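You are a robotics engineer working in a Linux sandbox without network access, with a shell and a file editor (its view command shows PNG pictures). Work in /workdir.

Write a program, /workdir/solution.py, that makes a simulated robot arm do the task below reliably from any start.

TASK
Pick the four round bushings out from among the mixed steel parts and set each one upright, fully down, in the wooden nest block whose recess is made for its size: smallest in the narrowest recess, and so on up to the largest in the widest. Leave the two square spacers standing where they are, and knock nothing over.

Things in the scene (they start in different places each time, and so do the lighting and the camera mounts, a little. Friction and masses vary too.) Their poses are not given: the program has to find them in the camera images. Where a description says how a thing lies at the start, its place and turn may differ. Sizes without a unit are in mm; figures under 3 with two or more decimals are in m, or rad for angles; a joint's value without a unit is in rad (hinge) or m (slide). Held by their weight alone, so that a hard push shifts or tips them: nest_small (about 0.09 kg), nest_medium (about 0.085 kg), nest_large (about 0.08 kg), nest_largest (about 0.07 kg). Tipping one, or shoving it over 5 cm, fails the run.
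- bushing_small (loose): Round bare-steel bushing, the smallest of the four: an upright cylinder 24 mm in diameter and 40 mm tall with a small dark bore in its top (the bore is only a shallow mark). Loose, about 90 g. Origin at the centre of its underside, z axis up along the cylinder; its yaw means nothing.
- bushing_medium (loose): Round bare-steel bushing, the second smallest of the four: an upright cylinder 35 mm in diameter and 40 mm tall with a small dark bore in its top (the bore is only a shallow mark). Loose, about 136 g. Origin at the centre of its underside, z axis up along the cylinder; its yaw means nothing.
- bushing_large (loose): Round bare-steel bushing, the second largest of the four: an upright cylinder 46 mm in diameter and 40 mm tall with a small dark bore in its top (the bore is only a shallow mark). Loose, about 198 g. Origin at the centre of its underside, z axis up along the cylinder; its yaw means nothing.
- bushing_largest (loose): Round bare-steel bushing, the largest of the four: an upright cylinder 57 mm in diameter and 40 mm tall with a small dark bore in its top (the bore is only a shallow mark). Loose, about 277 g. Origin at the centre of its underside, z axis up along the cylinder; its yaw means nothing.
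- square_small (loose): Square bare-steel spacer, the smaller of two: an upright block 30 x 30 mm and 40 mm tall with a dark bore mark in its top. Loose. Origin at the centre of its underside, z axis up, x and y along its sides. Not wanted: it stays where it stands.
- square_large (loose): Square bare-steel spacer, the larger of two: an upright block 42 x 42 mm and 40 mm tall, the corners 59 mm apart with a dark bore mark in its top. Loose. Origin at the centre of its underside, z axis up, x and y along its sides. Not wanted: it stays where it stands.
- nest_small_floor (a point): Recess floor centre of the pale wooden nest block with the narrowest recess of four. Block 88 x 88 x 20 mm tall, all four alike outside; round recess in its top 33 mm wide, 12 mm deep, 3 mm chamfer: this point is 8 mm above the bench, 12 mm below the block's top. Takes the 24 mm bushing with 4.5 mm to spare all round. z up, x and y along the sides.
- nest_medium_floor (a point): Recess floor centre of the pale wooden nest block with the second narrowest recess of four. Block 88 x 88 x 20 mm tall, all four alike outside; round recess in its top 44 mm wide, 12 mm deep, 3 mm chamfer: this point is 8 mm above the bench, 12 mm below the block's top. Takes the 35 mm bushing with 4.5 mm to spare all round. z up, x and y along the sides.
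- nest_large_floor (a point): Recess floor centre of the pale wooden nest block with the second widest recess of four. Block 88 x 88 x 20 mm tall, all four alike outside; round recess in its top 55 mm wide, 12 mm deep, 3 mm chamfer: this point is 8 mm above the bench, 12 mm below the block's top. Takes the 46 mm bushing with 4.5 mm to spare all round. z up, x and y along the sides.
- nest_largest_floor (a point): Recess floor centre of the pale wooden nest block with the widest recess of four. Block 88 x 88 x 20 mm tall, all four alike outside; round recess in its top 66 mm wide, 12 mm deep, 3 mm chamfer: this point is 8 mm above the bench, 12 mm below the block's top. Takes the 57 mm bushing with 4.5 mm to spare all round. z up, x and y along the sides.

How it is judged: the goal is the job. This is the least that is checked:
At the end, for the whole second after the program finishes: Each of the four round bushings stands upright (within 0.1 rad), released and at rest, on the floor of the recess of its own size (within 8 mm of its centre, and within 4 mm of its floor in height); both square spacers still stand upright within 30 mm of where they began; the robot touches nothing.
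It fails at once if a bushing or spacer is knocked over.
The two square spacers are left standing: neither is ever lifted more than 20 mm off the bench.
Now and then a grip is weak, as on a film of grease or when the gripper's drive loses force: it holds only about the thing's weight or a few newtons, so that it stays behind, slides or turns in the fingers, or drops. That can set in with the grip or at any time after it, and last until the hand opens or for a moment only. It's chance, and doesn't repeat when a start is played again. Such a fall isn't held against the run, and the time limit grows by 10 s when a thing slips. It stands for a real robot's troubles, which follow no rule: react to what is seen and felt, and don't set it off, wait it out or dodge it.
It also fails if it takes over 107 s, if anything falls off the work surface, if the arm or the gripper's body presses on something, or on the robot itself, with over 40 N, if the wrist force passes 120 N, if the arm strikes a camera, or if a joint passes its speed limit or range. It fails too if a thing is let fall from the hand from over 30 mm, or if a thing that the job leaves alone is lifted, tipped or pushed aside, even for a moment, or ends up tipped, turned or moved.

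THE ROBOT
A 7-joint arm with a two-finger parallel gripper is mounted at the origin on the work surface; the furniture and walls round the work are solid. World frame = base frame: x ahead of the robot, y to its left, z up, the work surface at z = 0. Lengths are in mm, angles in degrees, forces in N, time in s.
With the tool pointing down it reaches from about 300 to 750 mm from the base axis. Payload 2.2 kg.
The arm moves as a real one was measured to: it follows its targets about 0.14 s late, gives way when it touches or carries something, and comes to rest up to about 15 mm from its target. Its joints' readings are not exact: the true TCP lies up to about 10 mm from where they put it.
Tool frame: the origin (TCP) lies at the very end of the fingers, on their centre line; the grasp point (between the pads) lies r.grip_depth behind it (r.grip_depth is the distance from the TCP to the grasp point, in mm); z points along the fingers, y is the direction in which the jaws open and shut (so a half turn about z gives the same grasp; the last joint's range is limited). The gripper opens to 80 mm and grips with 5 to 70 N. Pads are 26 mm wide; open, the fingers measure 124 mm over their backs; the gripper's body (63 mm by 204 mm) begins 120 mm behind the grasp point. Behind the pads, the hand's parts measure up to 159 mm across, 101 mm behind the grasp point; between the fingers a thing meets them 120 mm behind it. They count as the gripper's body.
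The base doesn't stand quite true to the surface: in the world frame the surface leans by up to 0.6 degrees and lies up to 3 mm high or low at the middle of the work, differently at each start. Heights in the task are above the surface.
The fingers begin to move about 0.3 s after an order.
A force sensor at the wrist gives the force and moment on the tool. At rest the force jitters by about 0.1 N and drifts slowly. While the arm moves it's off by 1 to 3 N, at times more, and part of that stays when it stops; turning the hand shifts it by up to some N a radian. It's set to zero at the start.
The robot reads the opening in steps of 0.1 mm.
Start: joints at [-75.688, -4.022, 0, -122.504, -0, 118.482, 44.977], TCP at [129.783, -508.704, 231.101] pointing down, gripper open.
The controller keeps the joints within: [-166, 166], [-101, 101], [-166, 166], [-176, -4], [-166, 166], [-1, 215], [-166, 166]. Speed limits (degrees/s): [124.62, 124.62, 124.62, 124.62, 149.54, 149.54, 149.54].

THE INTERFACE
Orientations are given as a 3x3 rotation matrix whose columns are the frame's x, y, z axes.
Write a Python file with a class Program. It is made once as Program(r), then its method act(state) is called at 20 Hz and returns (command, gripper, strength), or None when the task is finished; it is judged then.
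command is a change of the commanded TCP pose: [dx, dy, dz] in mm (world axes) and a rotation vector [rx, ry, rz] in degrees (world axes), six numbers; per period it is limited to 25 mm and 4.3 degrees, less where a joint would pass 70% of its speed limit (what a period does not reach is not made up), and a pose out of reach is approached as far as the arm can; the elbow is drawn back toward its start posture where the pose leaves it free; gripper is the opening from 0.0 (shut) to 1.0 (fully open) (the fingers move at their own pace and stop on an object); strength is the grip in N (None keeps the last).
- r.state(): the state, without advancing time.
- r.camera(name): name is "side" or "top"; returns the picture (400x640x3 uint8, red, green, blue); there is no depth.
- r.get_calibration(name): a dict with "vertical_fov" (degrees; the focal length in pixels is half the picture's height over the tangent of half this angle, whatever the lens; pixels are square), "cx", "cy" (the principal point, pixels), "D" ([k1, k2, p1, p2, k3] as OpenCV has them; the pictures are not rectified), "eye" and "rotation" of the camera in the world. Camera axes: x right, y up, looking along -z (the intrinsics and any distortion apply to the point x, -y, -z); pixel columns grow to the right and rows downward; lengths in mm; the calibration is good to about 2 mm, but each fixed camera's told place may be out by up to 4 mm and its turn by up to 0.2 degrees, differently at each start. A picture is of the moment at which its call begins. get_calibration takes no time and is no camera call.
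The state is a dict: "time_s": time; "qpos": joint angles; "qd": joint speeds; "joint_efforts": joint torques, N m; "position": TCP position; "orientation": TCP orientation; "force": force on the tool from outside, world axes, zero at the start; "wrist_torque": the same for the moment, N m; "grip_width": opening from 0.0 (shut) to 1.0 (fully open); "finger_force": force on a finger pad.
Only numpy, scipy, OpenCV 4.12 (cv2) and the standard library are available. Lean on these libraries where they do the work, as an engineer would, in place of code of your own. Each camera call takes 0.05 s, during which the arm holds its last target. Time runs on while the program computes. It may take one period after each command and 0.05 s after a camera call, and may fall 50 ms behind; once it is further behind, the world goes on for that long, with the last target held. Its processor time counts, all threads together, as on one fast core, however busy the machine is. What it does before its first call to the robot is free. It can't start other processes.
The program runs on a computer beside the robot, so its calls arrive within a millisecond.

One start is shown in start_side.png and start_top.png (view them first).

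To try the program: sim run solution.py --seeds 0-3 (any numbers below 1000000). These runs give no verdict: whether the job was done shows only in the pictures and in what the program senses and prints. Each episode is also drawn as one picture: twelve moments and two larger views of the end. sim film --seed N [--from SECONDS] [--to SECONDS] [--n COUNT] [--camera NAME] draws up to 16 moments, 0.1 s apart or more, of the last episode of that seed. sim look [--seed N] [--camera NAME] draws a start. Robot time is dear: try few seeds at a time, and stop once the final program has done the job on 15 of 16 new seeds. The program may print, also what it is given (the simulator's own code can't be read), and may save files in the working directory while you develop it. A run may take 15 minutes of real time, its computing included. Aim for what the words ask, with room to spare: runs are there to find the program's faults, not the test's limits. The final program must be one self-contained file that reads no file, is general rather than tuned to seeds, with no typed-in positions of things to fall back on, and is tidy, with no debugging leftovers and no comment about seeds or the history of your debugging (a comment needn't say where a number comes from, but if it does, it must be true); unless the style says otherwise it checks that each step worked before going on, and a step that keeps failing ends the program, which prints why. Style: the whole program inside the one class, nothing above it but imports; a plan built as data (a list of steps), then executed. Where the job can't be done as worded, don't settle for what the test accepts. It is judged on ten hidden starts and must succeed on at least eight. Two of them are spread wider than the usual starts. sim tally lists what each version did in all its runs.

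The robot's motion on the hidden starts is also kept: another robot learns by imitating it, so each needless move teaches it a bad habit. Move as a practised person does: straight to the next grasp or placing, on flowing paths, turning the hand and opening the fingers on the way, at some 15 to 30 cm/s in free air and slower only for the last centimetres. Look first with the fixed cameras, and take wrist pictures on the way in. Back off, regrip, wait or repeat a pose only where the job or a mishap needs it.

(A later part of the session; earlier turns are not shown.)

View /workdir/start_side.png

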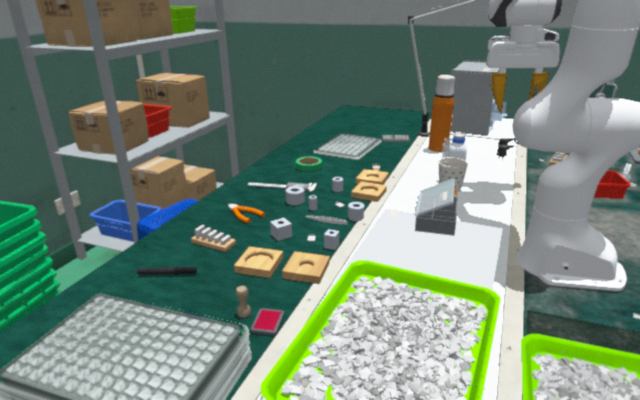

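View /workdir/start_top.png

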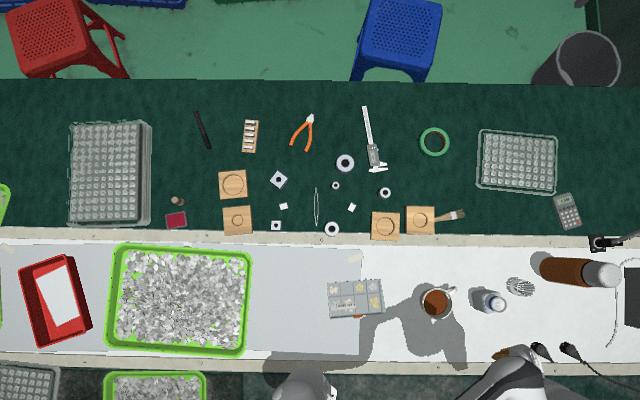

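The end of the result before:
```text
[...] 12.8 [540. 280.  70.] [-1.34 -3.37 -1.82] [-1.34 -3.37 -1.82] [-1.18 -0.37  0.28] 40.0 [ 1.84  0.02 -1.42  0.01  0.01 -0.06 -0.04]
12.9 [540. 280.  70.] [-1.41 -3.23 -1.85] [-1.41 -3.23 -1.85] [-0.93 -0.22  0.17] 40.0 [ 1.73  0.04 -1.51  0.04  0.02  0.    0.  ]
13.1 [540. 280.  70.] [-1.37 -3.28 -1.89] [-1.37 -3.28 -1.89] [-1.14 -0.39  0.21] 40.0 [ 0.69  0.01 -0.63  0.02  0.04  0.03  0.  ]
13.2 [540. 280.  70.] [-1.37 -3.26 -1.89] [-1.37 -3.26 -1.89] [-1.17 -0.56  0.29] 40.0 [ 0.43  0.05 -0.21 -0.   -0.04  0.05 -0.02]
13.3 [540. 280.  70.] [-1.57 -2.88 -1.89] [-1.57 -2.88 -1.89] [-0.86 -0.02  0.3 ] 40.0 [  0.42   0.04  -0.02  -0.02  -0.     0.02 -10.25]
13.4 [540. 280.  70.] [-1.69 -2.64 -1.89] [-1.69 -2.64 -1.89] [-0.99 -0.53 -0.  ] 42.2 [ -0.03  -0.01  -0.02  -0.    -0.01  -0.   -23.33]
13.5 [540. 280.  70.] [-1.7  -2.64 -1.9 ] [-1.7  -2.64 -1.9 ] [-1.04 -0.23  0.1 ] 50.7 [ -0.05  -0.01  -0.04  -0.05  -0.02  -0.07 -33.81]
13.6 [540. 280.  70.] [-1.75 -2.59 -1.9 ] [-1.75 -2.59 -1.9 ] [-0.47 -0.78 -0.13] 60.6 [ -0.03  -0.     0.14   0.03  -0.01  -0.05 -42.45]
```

```bash
cd /workdir; mkdir -p looks; time (for s in $(seq 1 60); do f=$(sim look --seed $s --camera top | cut -d' ' -f2); mv $f looks/$s.png; done)
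python3 -c "
import pickle,cv2,numpy as np
d=pickle.load(open('probe1.pkl','rb'))
def proj(c,P):
    k=d[c+'_cal'];q=(P-k['eye'])@k['rotation'];f=200/np.tan(np.radians(k['vertical_fov']/2));return k['cx']+f*q[0]/-q[2],k['cy']+f*q[1]/q[2]
T=[]
for i in (5,11,13,15):
    c,st,im=d['pics'][i]
    u,v=proj(c,st['position']); T.append(cv2.resize(cv2.getRectSubPix(im,(80,80),(u,v-22)),None,fx=10,fy=10,interpolation=cv2.INTER_CUBIC)[...,::-1].copy())
cv2.imwrite('z1.png',np.vstack([np.hstack(T[:2]),np.hstack(T[2:])]))
"
```

View /workdir/z1.png

```text

real	1m49.993s
user	0m1.511s
sys	0m0.515s
```

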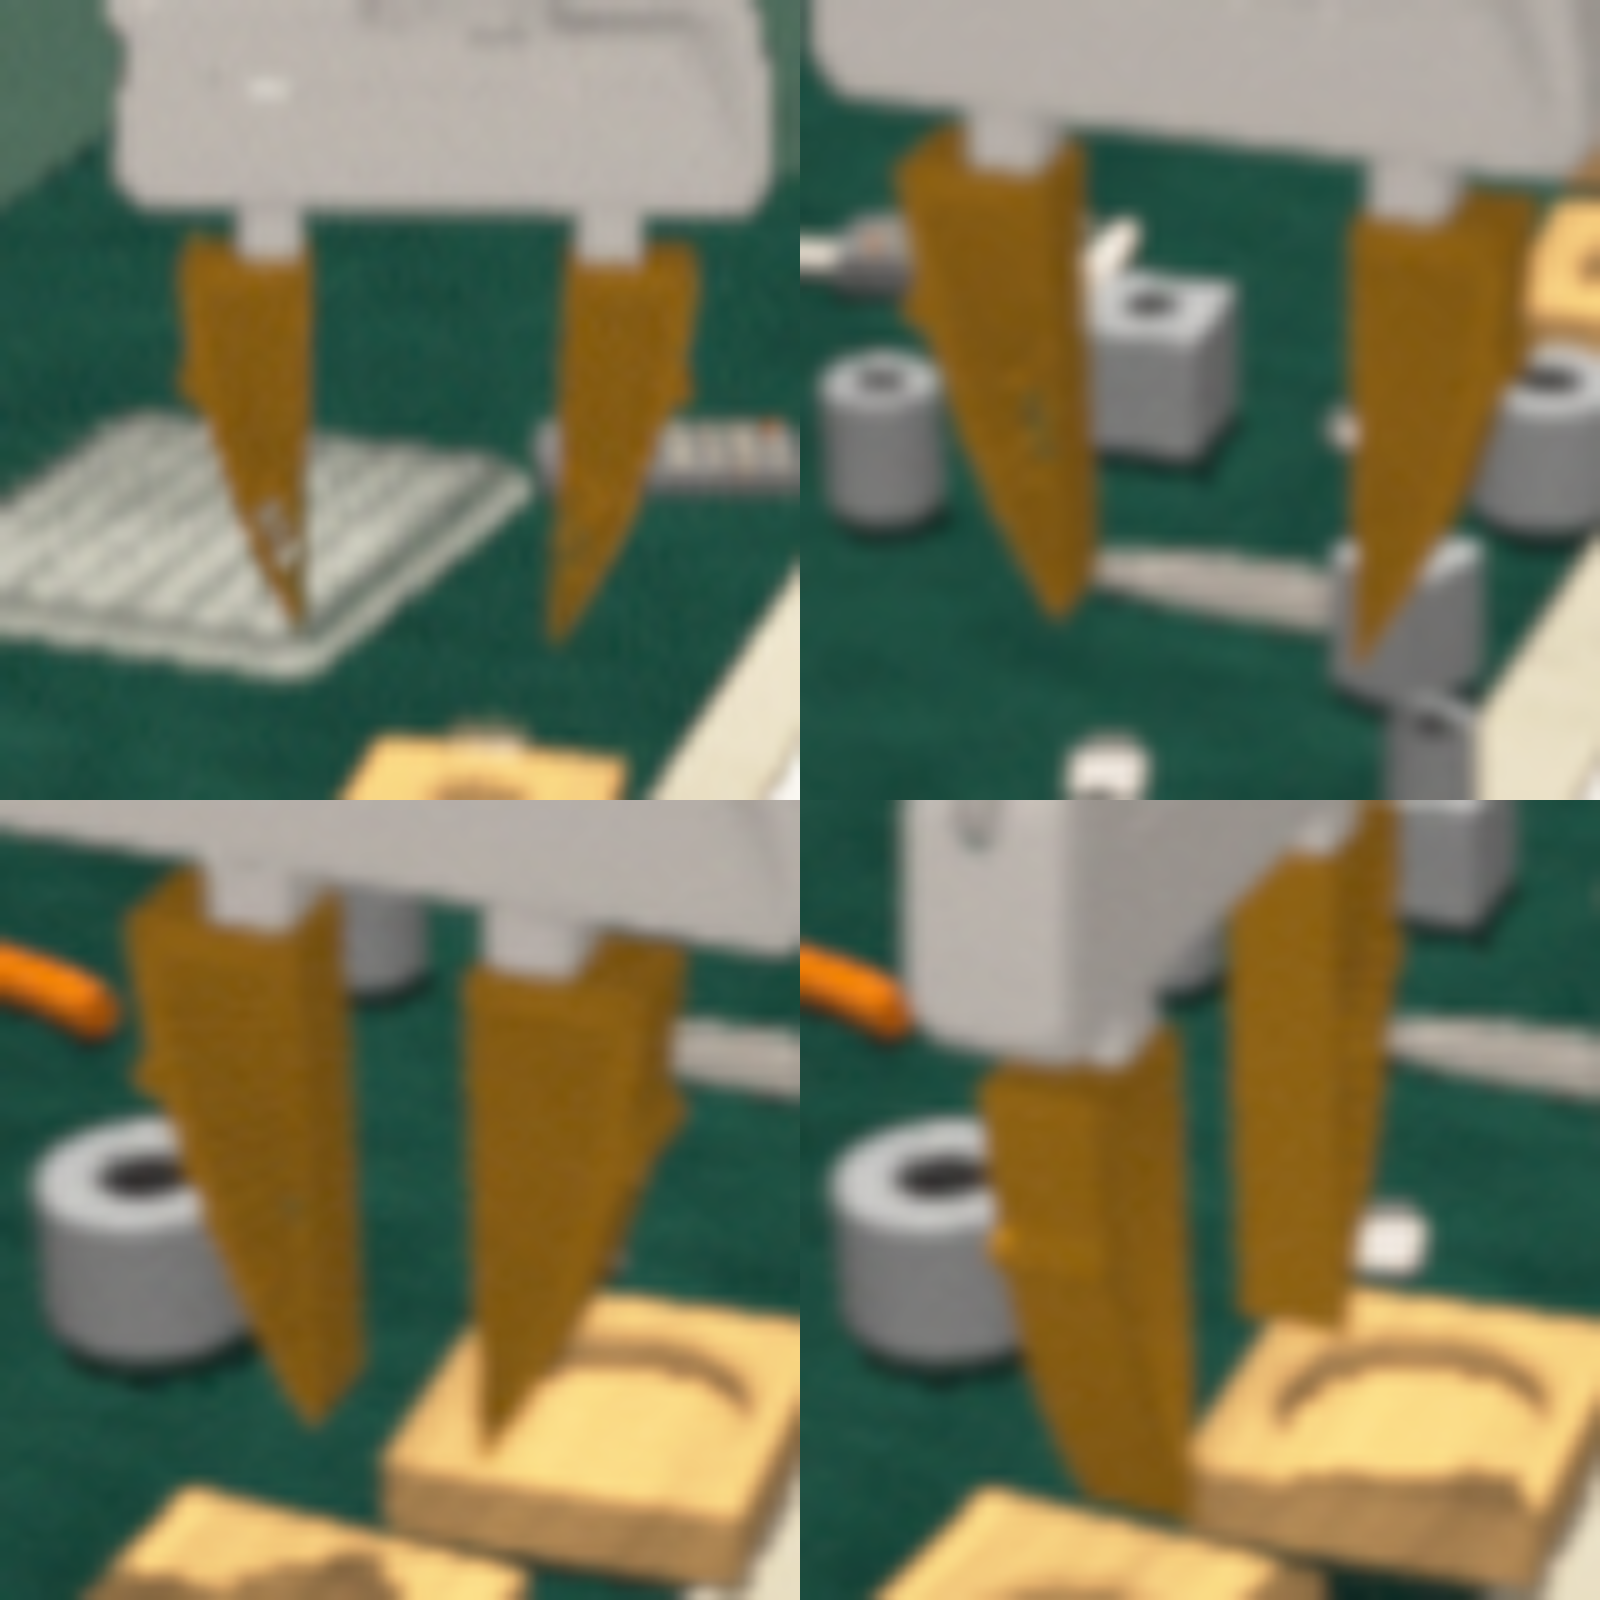

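```bash
cd /workdir; cat > vis.py <<'E'
    # ------------------------------------------------------------------ camera geometry

    def project(self, name, points):
        """Pixels (..., 2) of world points (..., 3), by the camera's present best pose."""
        cal, error = self.calibration[name], self.x[self.CAMERA[name]]
        axes = Rotation.from_rotvec(error[3:]).as_matrix() @ cal["rotation"]
        local = (np.asarray(points, float) - cal["eye"] - error[:3]) @ axes
        flat = local[..., :2] / local[..., 2:] * [-1, 1]
        r2 = (flat ** 2).sum(-1, keepdims=True)
        k1, k2, _, _, k3 = cal["D"]
        return cal["focal"] * flat * (1 + r2 * (k1 + r2 * (k2 + r2 * k3))) + [cal["cx"], cal["cy"]]

    def pixel_slope(self, name, point):
        """2x3 change of a point's pixel per mm of its motion."""
        pixels = self.project(name, point + np.vstack([np.zeros(3), np.eye(3)]))
        return (pixels[1:] - pixels[0]).T

    def on_bench(self, xy, height):
        """World points (..., 3) at a height above the work surface."""
        xy = np.asarray(xy, float)
        level, *lean = self.x[self.BENCH]
        z = level + (xy - self.middle) @ lean + height
        return np.concatenate([xy, np.asarray(z)[..., None]], -1)

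    def unproject(self, pixel, height):
        """Where a pixel of the top picture lies, given its height above the surface."""
        xy = self.calibration["top"]["eye"][:2].copy()
        for _ in range(4):
            point = self.on_bench(xy, height)
            xy += np.linalg.solve(self.pixel_slope("top", point)[:, :2], pixel - self.project("top", point))
        return xy

    @staticmethod
    def sample(picture, pixels):
        """Interpolated values of a picture at an (n, m, 2) grid of pixels."""
        return cv2.remap(picture, pixels.astype(np.float32), None, cv2.INTER_CUBIC,
                         borderMode=cv2.BORDER_REPLICATE)

    @staticmethod
    def peaks(rows, scale):
        """Interpolated place, on the given scale, and height of each row's maximum."""
        index = np.clip(rows.argmax(1), 1, rows.shape[1] - 2)
        a, b, c = (rows[np.arange(len(rows)), index + k] for k in (-1, 0, 1))
        shift = np.clip(0.5 * (a - c) / np.minimum(a - 2 * b + c, -1e-6), -1, 1)
        return np.interp(index + shift, np.arange(len(scale)), scale), b

    @staticmethod
    def robust_fit(design, values, weights, scale):
        """Linear fit that ignores outliers; also returns the share of the values that agree."""
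        trust = np.ones(len(values))
        for width in (4, 2, 1, 1):
            root = np.sqrt(weights * trust)
            solution = np.linalg.lstsq(design * root[:, None], values * root, rcond=None)[0]
            misfit = values - design @ solution
            trust = 1 / (1 + (misfit / (width * scale)) ** 2) ** 2
        return solution, np.mean((np.abs(misfit) < 1.5 * scale) & (weights > 0))

    @staticmethod
    def rays(count):
        angles = np.arange(count) * 2 * np.pi / count
        return angles, np.column_stack([np.cos(angles), np.sin(angles)])

    def polar(self, picture, xy, height, directions, radii):
        """The top picture along horizontal rays from a point."""
        grid = xy + directions[:, None] * radii[:, None]
        return self.sample(picture, self.project("top", self.on_bench(grid, height)))

    def within_reach(self, xy):
        return xy[0] > 0 and self.REACH[0] < np.hypot(*xy) < self.REACH[1]

    # ------------------------------------------------------------------ finding the things

    def part_candidates(self, picture, height=40.0):
        """Dark bores in bright steel faces, each with its misfit to every kind of part."""
        grey = picture.mean(2)
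        filled = cv2.morphologyEx(grey, cv2.MORPH_CLOSE, cv2.getStructuringElement(cv2.MORPH_ELLIPSE, (11, 11)))
        dark = (grey < 0.55 * filled) & (filled > 80)
        _, _, stats, centres = cv2.connectedComponentsWithStats(dark.astype(np.uint8), connectivity=4)
        angles, directions = self.rays(48)
        radii = np.arange(0, 38, 0.75)
        yaws = np.radians(np.arange(0, 90, 3))
        square = 1 / np.cos((angles - yaws[:, None] + np.pi / 4) % (np.pi / 2) - np.pi / 4)
        circle = np.column_stack([directions, np.ones(len(angles))])
        found = []
        for (_, _, width, length, area), pixel in zip(stats[1:], centres[1:]):
            if not (3 <= area <= 90 and abs(width - length) <= 2 and area > 0.55 * width * length):
                continue
            xy = self.unproject(pixel, height)
            if not self.within_reach(xy):
                continue
            guess = np.sqrt(area / np.pi) / np.linalg.norm(self.pixel_slope("top", self.on_bench(xy, height))[:, 0])
            for _ in range(2):
                rise = np.gradient(self.polar(grey, xy, height, directions, radii), axis=1)
                edge, strength = self.peaks(rise * (radii < guess + 4), radii)
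                (dx, dy, bore), roundness = self.robust_fit(circle, edge, 1.0 * (strength > 4), 1.0)
                xy = xy + [dx, dy]
            colours = self.polar(picture, xy, height, directions, radii)
            ring = colours[:, min(np.searchsorted(radii, 1.4 * bore + 1), len(radii) - 1)]
            steel = np.median(ring, 0)
            if roundness < 0.8 or np.ptp(steel) > 0.25 * steel.max() or colours[0, 0].mean() > 0.45 * steel.mean():
                continue
            change = np.linalg.norm(np.gradient(colours, axis=1), axis=2)
            beyond = radii > 1.4 * bore + 1
            left = np.linalg.norm(colours - steel, axis=2) * beyond > 0.2 * np.linalg.norm(steel)
            first = np.where(left.any(1), radii[left.argmax(1)], radii[-1])
            outline, _ = self.peaks(change * beyond * (radii < first[:, None] + 4), radii)
            misfits, turns = [], []
            for name, size in self.PARTS.items():
                shapes = size / 2 * (np.ones((1, len(angles))) if name in self.BUSHINGS else square)
                misfit = np.minimum((shapes - outline) ** 2, 9).mean(1)
                misfits.append(misfit.min() + (bore - self.BORE * size / 2) ** 2)
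                turns.append(yaws[misfit.argmin()])
            found.append({"xy": xy, "misfits": misfits, "turns": turns, "bore": bore})
        return found

    @staticmethod
    def woodiness(picture):
        return picture[..., 0] - picture[..., 2]

    def nest_candidates(self, picture):
        """Wooden squares, each with its misfit to every width of recess."""
        red, green, blue = cv2.split(cv2.GaussianBlur(picture, (0, 0), 1))
        wood = (red - blue > 0.24 * red) & (red > 0.97 * green) & (green > 0.62 * red) & (red > 90)
        wood = cv2.morphologyEx(wood.astype(np.uint8), cv2.MORPH_CLOSE, np.ones((2, 2), np.uint8))
        eye = self.calibration["top"]["eye"]
        side = self.NEST_SIDE * np.linalg.norm(self.pixel_slope("top", self.on_bench(eye[:2], self.NEST_TOP))[:, 0])
        cover = cv2.GaussianBlur(cv2.blur(wood.astype(np.float32), (round(side),) * 2), (0, 0), 2)
        rows, columns = np.nonzero((cover > 0.62) & (cover == cv2.dilate(cover, np.ones((15, 15), np.uint8))))
        tint, grey = self.woodiness(picture), picture.mean(2)
        _, directions = self.rays(64)
        radii = np.arange(8, 41, 0.75)
        found = []
        for pixel in np.column_stack([columns, rows]):
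            xy = self.unproject(pixel, self.NEST_TOP)
            if not self.within_reach(xy):
                continue
            xy, yaw, agreement = self.fit_block(tint, xy)
            if agreement < 0.5:
                continue
            shade = self.polar(grey, xy, self.NEST_TOP - 3, directions, radii)
            groove = np.clip(cv2.morphologyEx(shade, cv2.MORPH_BLACKHAT, np.ones((1, 11), np.uint8)), 0, 25).mean(0)
            misfits = [-groove[np.abs(radii - (size + self.PLAY) / 2 - 0.5) < 1.6].max()
                       for size in self.BUSHINGS.values()]
            found.append({"xy": xy, "misfits": misfits, "turns": [yaw] * len(misfits), "ag": agreement})
        return found

    def fit_block(self, tint, xy):
        """Centre and turn of a nest block from its four edges in the top picture."""
        half = self.NEST_SIDE / 2
        angles, directions = self.rays(120)
        turns = np.arange(30) * np.pi / 60
        radii = np.arange(36, 68, 2.0)
        limit = half / np.cos((angles - turns[:, None] + np.pi / 4) % (np.pi / 2) - np.pi / 4)
        view = self.polar(tint, xy, self.NEST_TOP, directions, radii)
        yaw = turns[(np.clip((limit[..., None] - radii) / 2, -1, 1) * (view - view.mean())).sum((1, 2)).argmax()]
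        along = np.tile(np.linspace(-36, 36, 13), 4)
        for span in (9, 5):
            facing = yaw + np.repeat(np.arange(4), 13) * np.pi / 2
            normals = np.column_stack([np.cos(facing), np.sin(facing)])
            points = xy + half * normals + along[:, None] * normals[:, ::-1] * [-1, 1]
            # A wall that faces the camera shows its foot, so there the outline lies lower.
            wall = ((self.calibration["top"]["eye"][:2] - points) * normals).sum(1) > 0
            offsets = np.arange(-span, span + 0.1, 0.5)
            grid = self.on_bench(points[:, None] + normals[:, None] * offsets[:, None],
                                 np.where(wall, self.WALL_SEEN, self.NEST_TOP)[:, None])
            edge, strength = self.peaks(-np.gradient(self.sample(tint, self.project("top", grid)), axis=1), offsets)
            design = np.column_stack([normals, -along, np.ones(len(along))])
            (dx, dy, turn, _), agreement = self.robust_fit(design, edge, 1.0 * (strength > 1.5), 1.2)
            xy, yaw = xy + [dx, dy], yaw + turn
        return xy, yaw, agreement

    @staticmethod
    def identify(candidates, names):
        """The best pairing of names with candidates, or None if there are too few."""
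        if len(candidates) < len(names):
            return None
        rows, kinds = linear_sum_assignment([c["misfits"] for c in candidates])
        return {names[k]: (candidates[i]["xy"], candidates[i]["turns"][k]) for i, k in zip(rows, kinds)}
E
cat > t1.py <<'E'
import numpy as np,cv2,pickle,time
from scipy.spatial.transform import Rotation
from scipy.optimize import linear_sum_assignment
np.set_printoptions(precision=1,suppress=True,linewidth=200)
exec('''class P:
    BUSHINGS=dict(a=24,b=35,c=46,d=57); PARTS={**BUSHINGS,'s':30,'t':42}; BORE=.43; NEST_SIDE=88;NEST_TOP=20;WALL_SEEN=6;PLAY=9;REACH=(300,800)
    CAMERA={'top':slice(7,13),'side':slice(13,19)};BENCH=slice(19,22)
'''+open('vis.py').read())
p=P();d=pickle.load(open('probe1.pkl','rb'));p.x=np.zeros(42);p.middle=np.array([550,0.])
p.calibration={c:d[c+'_cal'] for c in('top','side')}
for k in p.calibration.values():k['focal']=200/np.tan(np.radians(k['vertical_fov']/2))
B=[];X=[];N=[]
for s in range(1,61):
    im=cv2.imread(f'looks/{s}.png')[...,::-1].astype(np.float32);t=time.time()
    c=p.part_candidates(im);n=p.nest_candidates(im);t=time.time()-t
    M=np.array([a['misfits'] for a in c]);r,k=linear_sum_assignment(M.T)
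    K=np.array([a['misfits'] for a in n]);r2,k2=linear_sum_assignment(K.T)
    print(s,len(c),len(n),M[k,r],np.sort(M,0)[1].min().round(1),K[k2,r2],np.sort(K,1)[:,1].min().round(1),min(a['ag'] for a in n).round(2),round(t,2))
    if len(k)==6:B.append([c[i]['bore'] for i in k]);X.append([c[i]['xy'] for i in k]);N.append([n[i]['xy'] for i in k2])
print(np.mean(B,0),np.std(B,0));X=np.array(X);print(X.min((0,1)),X.max((0,1)),np.min(N,(0,1)),np.max(N,(0,1)))
pickle.dump((X,N),open('layouts.pkl','wb'))
E
python3 t1.py
```

```text
1 7 4 [3.5 1.3 1.5 1.  1.  1.5] 4.8 [-18.7 -21.6 -21.  -22.8] -7.9 0.9 0.08
2 23 4 [1.  1.  1.6 2.  1.8 3.2] 4.1 [-23.  -16.7 -13.  -23. ] -13.0 0.96 0.17
3 16 4 [2.1 1.8 2.4 2.5 1.7 2.2] 5.2 [-24.1 -23.6 -22.6 -22.3] -9.3 0.92 0.12
4 13 4 [1.3 0.8 1.5 1.  1.6 1.7] 5.1 [-23.2 -23.3 -23.8 -24.6] -8.4 0.88 0.12
5 12 4 [2.2 1.8 2.2 3.1 1.9 3.1] 3.9 [-24.8 -22.5 -23.6 -23.8] -12.2 0.9 0.11
6 8 4 [1.4 2.6 2.4 2.5 1.6 3.2] 5.1 [-21.3 -23.6 -22.2 -23.3] -9.0 0.92 0.08
7 13 4 [0.9 3.6 1.4 1.8 0.8 1.6] 4.7 [-22.1 -23.9 -24.7 -24.7] -8.4 0.98 0.12
8 12 4 [0.9 1.3 0.9 2.1 2.1 2.3] 4.5 [-23.1 -24.5 -21.9 -23.4] -9.3 0.98 0.11
9 7 4 [1.6 1.7 1.8 2.  1.6 3.3] 4.3 [-22.6 -23.1 -22.5 -23. ] -12.1 0.96 0.09
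10 7 4 [1.  3.  1.8 4.7 2.4 2. ] 4.5 [-21.7 -22.7 -21.  -24.1] -11.8 0.92 0.08
11 12 4 [1.2 1.1 2.  1.3 1.6 1.9] 4.8 [-19.7 -16.1 -15.  -19.8] -12.1 0.92 0.14
12 9 4 [2.7 1.7 2.  2.8 1.7 3. ] 4.0 [-24.5 -24.  -23.5 -24. ] -9.9 0.88 0.1
13 6 4 [0.9 1.2 1.1 1.2 1.2 2.2] 4.6 [-24.1 -22.  -22.9 -24.2] -8.4 0.98 0.08
14 8 4 [1.1 3.  0.8 0.9 1.6 2. ] 4.5 [-22.6 -19.3 -24.6 -21.2] -12.4 0.88 0.11
15 7 4 [0.7 0.7 0.9 1.5 1.4 1.6] 5.0 [-23.5 -23.7 -19.8 -24.8] -9.6 0.94 0.06
16 8 4 [1.9 1.9 2.3 2.2 2.2 2.1] 4.2 [-23.9 -24.1 -23.8 -23.7] -11.9 0.96 0.09
17 8 4 [1.6 1.3 1.7 2.1 1.1 0.8] 5.5 [-22.8 -22.4 -20.1 -21.3] -9.0 0.92 0.06
18 11 4 [1.4 1.7 2.1 2.3 1.9 2.7] 4.3 [-20.9 -23.4 -24.1 -21.3] -12.0 0.96 0.12
19 11 4 [1.6 3.8 2.7 3.  1.2 2.1] 4.6 [-24.2 -22.6 -22.3 -24. ] -11.6 0.94 0.09
20 11 4 [1.6 1.3 2.4 2.  2.9 2.2] 4.2 [ -8.4 -17.1 -11.5 -17.7] -13.0 0.9 0.09
21 9 4 [1.5 1.9 2.2 2.4 1.9 3.6] 4.7 [-23.1 -24.6 -21.2 -21.4] -11.8 0.96 0.07
22 10 4 [0.9 1.2 1.4 1.7 2.2 2.8] 4.2 [-23.8 -24.3 -23.6 -24.5] -11.5 0.96 0.11
23 9 4 [1.1 1.4 1.  2.6 2.4 2.8] 4.2 [-16.8 -17.9 -15.5 -16.4] -16.0 0.96 0.16
24 12 4 [1.5 1.2 1.3 1.6 2.8 1.5] 4.1 [-23.7 -21.8 -21.5 -23.1] -11.4 0.88 0.09
25 9 4 [1.6 1.8 1.8 2.4 1.1 2.4] 4.3 [-18.2 -15.3 -19.  -20.1] -16.5 0.92 0.14
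26 7 4 [1.3 1.5 2.5 2.7 1.6 3. ] 4.5 [-24.6 -22.6 -23.  -23.1] -11.7 0.96 0.1
27 10 4 [1.4 1.9 2.2 2.3 2.8 3. ] 4.5 [-16.9 -23.7 -23.1 -22.1] -11.0 0.9 0.09
28 8 4 [0.9 0.8 1.2 1.2 2.  2.1] 4.2 [-23.8 -22.1 -22.8 -21.7] -9.7 0.94 0.09
29 8 4 [0.6 1.3 1.3 1.2 1.  1.4] 4.0 [-20.9 -21.6 -22.4 -21.4] -7.9 0.92 0.09
30 10 4 [0.9 1.9 2.1 3.2 1.5 2.6] 4.6 [-14.7 -21.3 -21.4 -15.1] -14.1 0.96 0.09
31 10 4 [1.3 1.4 1.4 1.6 1.8 2.9] 4.6 [-24.  -22.4 -23.  -23.9] -12.2 0.73 0.09
32 13 3 [1.2 1.4 1.7 2.1 3.7 2.5] 3.9 [-23.4 -24.2 -24.5] -7.9 0.98 0.09
33 11 4 [4.3 1.4 2.7 1.7 1.5 2.9] 4.0 [-19.7 -19.7 -23.6 -23.6] -16.4 0.92 0.08
34 9 4 [1.6 1.9 2.5 1.9 2.3 1.1] 5.9 [-22.4 -21.7 -21.7 -21.8] -10.2 0.98 0.08
35 8 4 [1.6 1.8 1.7 2.6 1.3 2.5] 5.0 [-24.2 -18.1 -23.7 -21. ] -12.4 0.83 0.11
36 7 4 [1.2 1.5 1.8 2.2 1.1 1.6] 4.7 [-23.9 -22.9 -23.  -23. ] -10.5 0.94 0.07
37 10 4 [3.  1.7 1.8 2.1 1.6 2.1] 4.5 [-21.4 -23.9 -24.  -22.8] -9.4 0.92 0.1
38 11 4 [1.  0.9 1.6 1.2 1.6 2. ] 4.5 [-19.2 -24.9 -21.6 -24.4] -9.7 0.94 0.12
39 9 4 [1.1 2.4 0.8 1.4 1.9 2. ] 4.1 [-22.2 -22.9 -24.3 -22.8] -10.5 0.98 0.11
40 9 4 [1.1 1.3 1.6 2.  1.2 1.6] 5.0 [-22.1 -25.  -23.3 -23.7] -10.1 0.92 0.11
41 13 4 [2.3 1.7 1.9 2.2 1.2 1. ] 5.0 [-21.  -23.7 -23.6 -21.9] -8.9 0.96 0.1
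42 9 4 [1.9 2.  2.5 2.9 1.9 2.1] 4.5 [-22.6 -23.3 -21.4 -24.8] -12.4 0.79 0.09
43 12 4 [1.8 4.2 2.1 4.1 1.3 1.8] 5.3 [-24.1 -23.7 -23.1 -23.6] -9.1 0.9 0.09
44 8 4 [0.9 1.3 1.  1.7 1.9 2.6] 4.2 [-20.  -18.4 -17.8 -18.7] -14.3 0.96 0.08
45 12 4 [1.3 1.4 1.3 1.3 1.9 2.4] 4.5 [-13.5 -18.3 -17.4 -14. ] -10.8 0.94 0.15
46 7 4 [1.2 1.7 3.2 1.7 1.8 1.4] 4.8 [-20.1 -24.1 -24.2 -23.3] -9.1 0.94 0.1
47 10 4 [0.8 0.7 1.1 1.3 0.9 0.6] 4.6 [-23.7 -23.5 -22.8 -23.4] -9.5 0.92 0.1
48 8 4 [1.2 1.6 1.5 2.6 2.3 2.5] 3.8 [-20.9 -21.  -20.3 -21.4] -11.9 0.9 0.08
49 8 4 [1.2 1.5 1.7 1.8 1.2 2. ] 4.5 [-23.8 -21.4 -22.  -22.5] -12.1 0.92 0.09
50 26 4 [3.4 1.  1.6 1.8 1.7 2.6] 3.8 [-18.3 -22.5 -15.4 -22.9] -11.3 0.96 0.14
51 13 4 [1.7 1.4 2.  1.9 1.3 1.8] 5.1 [-23.9 -23.3 -22.6 -24.2] -11.1 0.85 0.13
52 10 4 [1.  1.3 2.  1.3 2.2 2.2] 4.2 [-12.2 -12.8 -17.6 -14.9] -12.8 1.0 0.13
53 8 4 [1.9 1.4 1.3 2.  2.1 2. ] 4.5 [-22.5 -20.7 -20.5 -18.7] -10.1 0.94 0.08
54 8 4 [1.3 1.9 2.6 3.5 1.8 2.6] 4.5 [-23.2 -22.7 -23.2 -22.3] -11.0 0.92 0.09
55 19 4 [2.7 1.7 2.1 1.7 1.1 1.8] 4.5 [-22.1 -23.9 -23.5 -21.9] -10.1 0.9 0.12
56 9 4 [1.2 1.  1.6 2.4 1.9 2.4] 3.8 [-18.5 -20.6 -17.5 -19.9] -14.3 0.98 0.07
57 11 4 [3.1 1.5 1.8 2.4 1.2 1.9] 4.3 [-23.6 -24.1 -21.3 -22.6] -10.8 0.98 0.1
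58 7 4 [1.2 2.1 3.5 1.7 1.7 2.3] 4.3 [-23.8 -19.1 -20.  -23.4] -11.9 0.96 0.08
59 10 4 [1.6 1.3 1.9 3.2 1.2 3.3] 4.3 [-21.  -23.5 -23.  -24.5] -10.1 0.9 0.09
60 7 4 [1.  1.1 2.  1.5 1.4 2.1] 5.1 [-14.8 -23.7 -22.1 -13. ] -12.6 0.98 0.09
[ 5.3  7.9 10.3 12.7  5.7  8. ] [0.2 0.2 0.2 0.2 0.2 0.2]
Traceback (most recent call last):
  File "/workdir/t1.py", line 20, in <module>
    print(np.mean(B,0),np.std(B,0));X=np.array(X);print(X.min((0,1)),X.max((0,1)),np.min(N,(0,1)),np.max(N,(0,1)))
                                                                                  ~~~~~~^^^^^^^^^
ValueError: setting an array element with a sequence. The requested array has an inhomogeneous shape after 1 dimensions. The detected shape was (60,) + inhomogeneous part.
```

```bash
cd /workdir; python3 -c "
import cv2,numpy as np
ims=[cv2.imread(f'looks/{i}.png') for i in (20,32,52,23,33,43,31,50)]
cv2.imwrite('z1.png',np.vstack([np.hstack([cv2.resize(a[140:270,185:465],None,fx=3.5,fy=3.5,interpolation=cv2.INTER_CUBIC) for a in ims[i:i+2]]) for i in (0,2,4,6)]))"
```

View /workdir/z1.png

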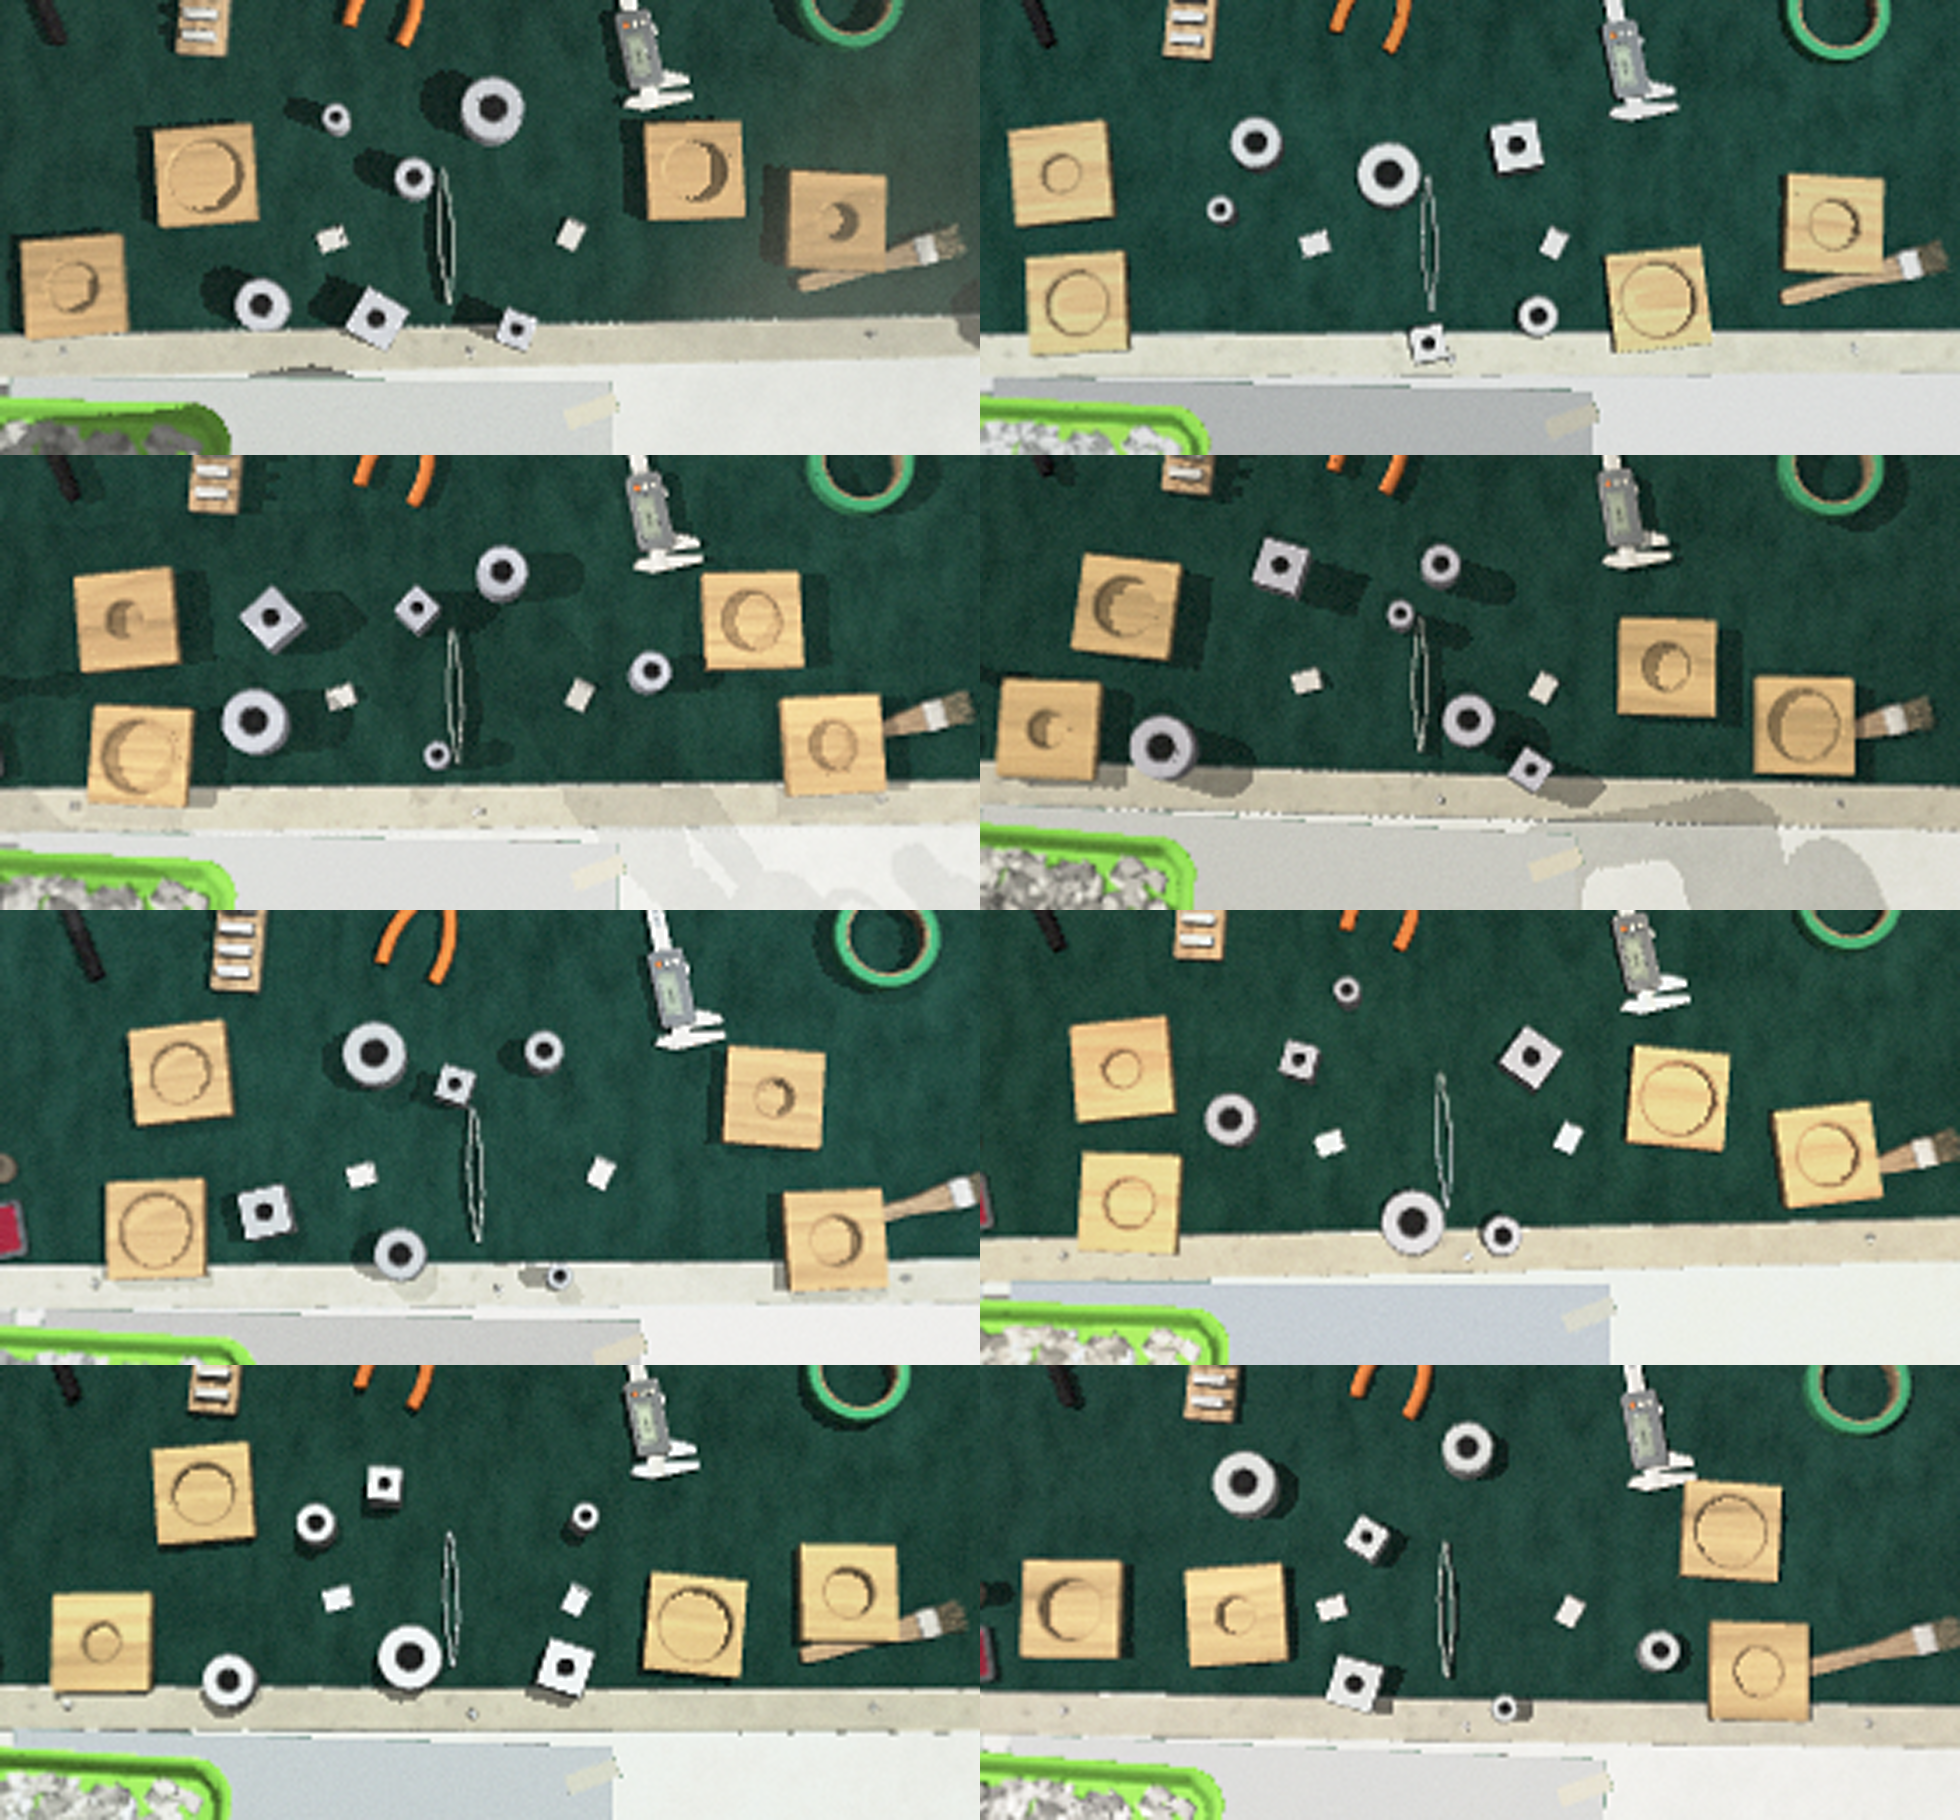

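```bash
cd /workdir; python3 - <<'E'
s=open('vis.py').read()
s=s.replace('''                shapes = size / 2 * (np.ones((1, len(angles))) if name in self.BUSHINGS else square)
                misfit = np.minimum((shapes - outline) ** 2, 9).mean(1)
                misfits.append(misfit.min() + (bore - self.BORE * size / 2) ** 2)
''','''                shapes = size / 2 * (np.ones((1, len(angles))) if name in self.BUSHINGS else square)
                misfit = np.minimum((shapes - outline) ** 2, 12).mean(1) / 2
                misfits.append(misfit.min() + 2 * (bore - self.bore(name)) ** 2 + oddness)
''')
s=s.replace('''            misfits, turns = [], []
''','''            paleness = colours[0, 0].mean() / steel.mean()
            patchiness = ring.mean(1).std() / steel.mean()
            oddness = (max(paleness - 0.2, 0) / 0.08) ** 2 + (max(patchiness - 0.08, 0) / 0.05) ** 2
            misfits, turns = [], []
''')
s=s.replace('"bore": bore}','"bore": bore,"f":(paleness,patchiness,roundness)}')
s=s.replace('''    def part_candidates''','''    def bore(self, name):
        """Radius of the dark mark in a part's top."""
        return self.PARTS[name] * (0.225 if name in self.BUSHINGS else 0.19)

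    def part_candidates''')
s=s.replace('''            groove = np.clip(cv2.morphologyEx(shade, cv2.MORPH_BLACKHAT, np.ones((1, 11), np.uint8)), 0, 25).mean(0)
            misfits = [-groove[np.abs(radii - (size + self.PLAY) / 2 - 0.5) < 1.6].max()
''','''            rim = np.clip(np.gradient(shade, axis=1), -1, 5).mean(0)
            misfits = [-rim[np.abs(radii - (size + self.PLAY) / 2 - self.CHAMFER) < 1.6].max()
''')
s=s.replace('"ag": agreement}','"ag": agreement,"r":radii[rim.argmax()]}')
s=s.replace('''        cover = cv2.GaussianBlur(cv2.blur(wood.astype(np.float32), (round(side),) * 2), (0, 0), 2)
        rows, columns = np.nonzero((cover > 0.62) & (cover == cv2.dilate(cover, np.ones((15, 15), np.uint8))))
''','''        inner, outer = (cv2.blur(wood.astype(np.float32), (int(k * side) | 1,) * 2) for k in (1, 1.3))
        cover = cv2.GaussianBlur(2 * inner - outer, (0, 0), 1)
        rows, columns = np.nonzero((inner > 0.6) & (cover == cv2.dilate(cover, np.ones((21, 21), np.uint8))))
''')
s=s.replace("for span in (9, 5):","for span in (12, 7, 5):")
open('vis.py','w').write(s)
s=open('t1.py').read()
s=s.replace("BORE=.43","CHAMFER=3").replace("    if len(k)==6:","    F+=[c[i]['f'] for i in k];G+=[c[i]['f'] for i in range(len(c)) if i not in k];RR.append([n[i]['r'] for i in k2]);YW+=[(np.degrees(a['turns'][0])+45)%90-45 for a in n]\n    if len(k)==6:").replace("B=[];","B=[];F=[];G=[];RR=[];YW=[];")
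s=s.replace("np.sort(M,0)[1].min().round(1)","(np.sort(M,0)[1]-M[k,r]).min().round(1)").replace("np.sort(K,1)[:,1].min().round(1)","(np.sort(K,1)[k2,1]-K[k2,r2]).min().round(1)")
s+="\nnp.set_printoptions(precision=2);print(np.percentile(F,[0,5,50,95,100],axis=0),np.percentile(G,[0,5,50,95,100],axis=0),np.mean(RR,0),np.std(RR,0),min(YW),max(YW))"
open('t1.py','w').write(s)
E
python3 t1.py
```

```text
1 7 4 [1.9 0.6 0.6 0.3 0.4 0.6] 3.9 [-4.3 -4.6 -4.7 -4.6] 3.4 0.92 0.08
2 23 4 [0.8 0.5 0.9 1.  0.5 1. ] 4.3 [-4.5 -4.  -4.3 -4.4] 2.1 0.94 0.16
3 16 4 [1.  0.8 1.1 1.  0.6 0.5] 4.2 [-5.  -4.9 -4.7 -4.7] 3.8 0.92 0.11
4 13 4 [0.6 0.3 0.6 0.5 0.5 0.4] 4.4 [-4.8 -4.8 -4.9 -5. ] 3.7 0.88 0.11
5 12 4 [1.5 1.  1.  1.7 0.7 0.8] 3.5 [-5.  -4.7 -4.9 -4.8] 3.2 0.9 0.1
6 8 4 [0.7 1.4 1.1 1.8 0.6 1.3] 4.0 [-4.7 -4.8 -4.6 -4.9] 3.5 0.92 0.08
7 13 4 [0.5 1.9 0.6 0.7 0.4 2.5] 3.7 [-4.7 -4.9 -5.  -5. ] 3.4 0.98 0.12
8 12 4 [0.9 0.6 0.5 1.1 0.7 0.6] 4.0 [-4.8 -4.9 -4.7 -4.9] 3.9 0.98 0.1
9 7 4 [1.  0.9 0.8 1.  0.5 0.9] 4.1 [-4.9 -4.9 -4.9 -4.8] 3.8 0.96 0.09
10 7 4 [0.7 1.8 1.  3.1 1.1 0.9] 3.7 [-4.4 -4.8 -4.6 -4.8] 3.4 0.92 0.07
11 12 4 [0.6 0.5 0.9 0.6 0.5 0.4] 4.7 [-4.2 -3.7 -3.6 -4.1] 2.6 0.92 0.14
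12 9 4 [1.4 0.9 1.  1.6 0.5 0.9] 3.5 [-5.  -4.9 -4.9 -5. ] 3.6 0.92 0.1
13 6 4 [0.4 0.5 0.5 0.6 0.5 0.9] 5.1 [-4.9 -4.7 -4.8 -4.9] 3.6 1.0 0.08
14 8 4 [0.5 1.6 0.4 0.5 0.5 0.4] 4.2 [-4.7 -4.2 -4.9 -4.2] 3.0 0.88 0.1
15 7 4 [0.4 0.6 0.4 1.7 0.4 0.3] 4.9 [-4.9 -4.9 -4.8 -5. ] 4.0 0.94 0.06
16 8 4 [0.9 0.9 1.2 1.1 0.7 0.5] 3.9 [-4.9 -4.8 -4.9 -4.9] 3.3 0.96 0.09
17 8 4 [0.9 0.6 0.8 1.5 0.5 0.5] 4.7 [-4.9 -4.8 -4.6 -4.6] 4.1 0.94 0.06
18 11 4 [0.8 0.8 1.1 1.6 0.6 0.9] 4.0 [-4.5 -4.8 -4.9 -4.7] 2.8 0.98 0.12
19 11 4 [0.8 1.9 1.4 1.9 0.5 1. ] 3.7 [-4.9 -4.8 -4.7 -5. ] 3.6 0.92 0.09
20 11 4 [1.1 0.9 1.4 1.2 1.2 0.6] 3.9 [-3.4 -3.3 -2.8 -3.5] 0.7 0.92 0.09
21 9 4 [0.8 1.6 1.7 1.7 0.7 2. ] 4.3 [-4.7 -5.  -4.6 -4.8] 3.0 0.96 0.07
22 10 4 [1.  0.6 0.6 1.9 0.7 0.8] 3.9 [-4.9 -5.  -4.9 -5. ] 4.2 0.96 0.11
23 9 4 [0.7 0.7 0.6 1.6 0.8 0.7] 4.4 [-3.9 -4.6 -3.8 -3.7] 0.0 0.94 0.16
24 12 4 [0.7 0.5 0.6 3.2 1.2 0.4] 4.0 [-4.9 -4.6 -4.4 -4.8] 3.7 0.94 0.09
25 9 4 [0.8 0.9 1.1 1.2 0.3 1.5] 4.5 [-4.5 -4.4 -4.4 -4.2] 1.0 0.92 0.13
26 7 4 [0.8 0.7 1.4 1.2 0.6 0.9] 4.2 [-4.9 -4.8 -4.7 -4.6] 2.9 0.94 0.11
27 10 4 [0.8 0.9 1.1 1.2 1.  0.9] 3.7 [-4.4 -4.8 -4.7 -4.8] 3.1 0.92 0.09
28 8 4 [0.6 0.4 0.5 0.4 0.6 0.4] 4.7 [-5.  -4.7 -4.9 -4.8] 3.9 0.92 0.1
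29 8 4 [0.6 0.7 0.8 0.7 0.3 0.5] 5.1 [-4.4 -4.6 -4.8 -4.8] 3.9 0.92 0.09
30 10 4 [0.5 1.  1.  1.6 0.4 0.6] 4.5 [-4.1 -4.4 -4.1 -4.2] 2.4 0.98 0.09
31 10 4 [0.7 0.6 0.6 0.7 0.6 0.8] 4.2 [-5.  -4.8 -4.9 -4.9] 3.3 0.96 0.1
32 13 4 [0.6 0.7 0.7 0.9 1.9 0.8] 4.3 [-4.9 -4.8 -4.9 -4.8] 3.2 0.88 0.1
33 11 4 [2.3 0.7 1.5 1.2 0.5 0.7] 2.9 [-4.9 -4.6 -4.6 -4.5] 2.8 0.96 0.09
34 9 4 [0.8 1.  2.3 0.9 1.1 1.1] 4.4 [-4.6 -4.7 -4.7 -4.5] 3.2 0.98 0.08
35 8 4 [0.8 0.8 0.7 1.9 0.6 3. ] 3.0 [-4.8 -4.3 -4.6 -4.4] 3.1 0.9 0.12
36 7 4 [0.7 0.7 0.8 1.  0.4 0.6] 5.0 [-4.9 -4.7 -4.7 -4.9] 3.6 0.98 0.08
37 10 4 [1.4 0.8 1.  1.1 0.4 0.5] 3.6 [-4.8 -4.8 -4.9 -4.8] 3.7 0.94 0.1
38 11 4 [0.5 0.4 0.7 0.5 0.4 0.9] 4.7 [-4.5 -5.  -4.7 -4.9] 3.8 0.96 0.12
39 9 4 [0.9 1.2 0.7 0.9 0.6 0.4] 4.1 [-4.7 -4.8 -4.9 -4.8] 3.2 0.98 0.12
40 9 4 [0.5 0.6 0.7 1.1 0.5 0.6] 4.9 [-4.6 -5.  -4.8 -4.9] 3.6 0.94 0.12
41 13 4 [1.1 0.8 0.8 0.9 0.4 1.3] 4.2 [-4.6 -4.9 -4.8 -4.7] 3.9 0.92 0.11
42 9 4 [0.9 0.9 1.2 2.3 0.6 1.1] 4.2 [-4.9 -4.9 -4.7 -5. ] 3.7 0.96 0.1
43 12 4 [0.9 2.2 0.9 1.9 0.6 0.5] 3.5 [-4.9 -4.9 -4.8 -4.9] 3.5 0.9 0.1
44 8 4 [0.6 0.7 0.4 0.7 0.6 0.6] 4.2 [-4.8 -4.6 -4.4 -4.6] 2.5 0.96 0.08
45 12 4 [0.6 0.6 0.7 0.5 0.6 0.8] 4.2 [-3.2 -4.2 -4.1 -3.3] 1.5 0.94 0.15
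46 7 4 [0.6 0.7 5.2 0.7 0.6 0.8] 4.1 [-4.5 -4.9 -4.9 -4.8] 3.2 0.92 0.11
47 10 4 [0.4 0.3 0.4 0.5 0.7 0.6] 5.3 [-4.8 -4.9 -4.9 -4.8] 4.1 0.92 0.11
48 8 4 [0.7 0.9 0.8 1.2 0.9 0.7] 4.3 [-4.6 -4.3 -4.5 -4.7] 3.3 0.9 0.09
49 8 4 [0.9 0.7 0.8 1.1 0.4 1.4] 4.5 [-4.9 -4.6 -4.8 -4.8] 3.4 0.92 0.09
50 26 4 [1.7 0.6 1.  1.2 0.5 0.8] 3.3 [-4.  -4.5 -3.9 -4.6] 2.4 0.96 0.15
51 13 4 [0.8 0.7 0.9 0.7 0.4 0.4] 4.8 [-4.8 -4.8 -4.8 -4.8] 3.5 0.92 0.13
52 10 4 [0.4 0.8 1.2 0.9 0.8 0.4] 4.7 [-3.4 -4.6 -4.7 -3.7] 0.9 1.0 0.13
53 8 4 [0.9 0.7 0.6 0.9 0.9 0.7] 4.2 [-4.6 -4.8 -4.6 -4.4] 3.7 0.9 0.08
54 8 4 [0.7 0.9 1.2 3.4 0.7 1.9] 4.2 [-4.9 -4.8 -4.9 -4.7] 3.4 0.9 0.09
55 19 4 [1.6 0.8 0.9 0.7 0.4 0.4] 3.8 [-4.8 -4.9 -4.9 -4.9] 3.3 0.88 0.12
56 9 4 [0.6 0.6 0.9 1.5 0.6 0.5] 4.4 [-4.9 -4.6 -4.8 -4.6] 2.6 0.98 0.08
57 11 4 [1.6 0.7 1.1 1.2 0.4 0.6] 3.7 [-4.9 -4.9 -4.5 -4.9] 3.5 0.96 0.1
58 7 4 [0.6 2.1 3.2 1.  0.5 0.6] 3.3 [-4.8 -4.5 -4.4 -4.6] 2.8 0.96 0.09
59 10 4 [0.8 0.6 1.  1.6 0.5 1. ] 4.5 [-4.5 -4.9 -4.8 -5. ] 4.0 0.88 0.1
60 7 4 [0.5 0.5 1.5 1.7 0.4 0.6] 5.0 [-4.5 -4.9 -4.7 -4.4] 2.2 0.96 0.09
[ 5.3  7.9 10.3 12.7  5.7  8. ] [0.2 0.2 0.2 0.2 0.2 0.2]
[ 435.7 -232.5] [768.  238.4] [ 462.8 -409.8] [664.2 333.1]
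[[-0.02  0.    0.94]
 [ 0.03  0.01  0.98]
 [ 0.16  0.02  1.  ]
 [ 0.26  0.04  1.  ]
 [ 0.35  0.06  1.  ]] [[-0.15  0.07  0.81]
 [ 0.03  0.12  0.81]
 [ 0.37  0.22  0.9 ]
 [ 0.45  0.92  1.  ]
 [ 0.45  1.52  1.  ]] [19.38 24.8  30.18 35.55] [0.67 0.62 0.74 0.71] -8.754862172328771 7.249776426439844
```

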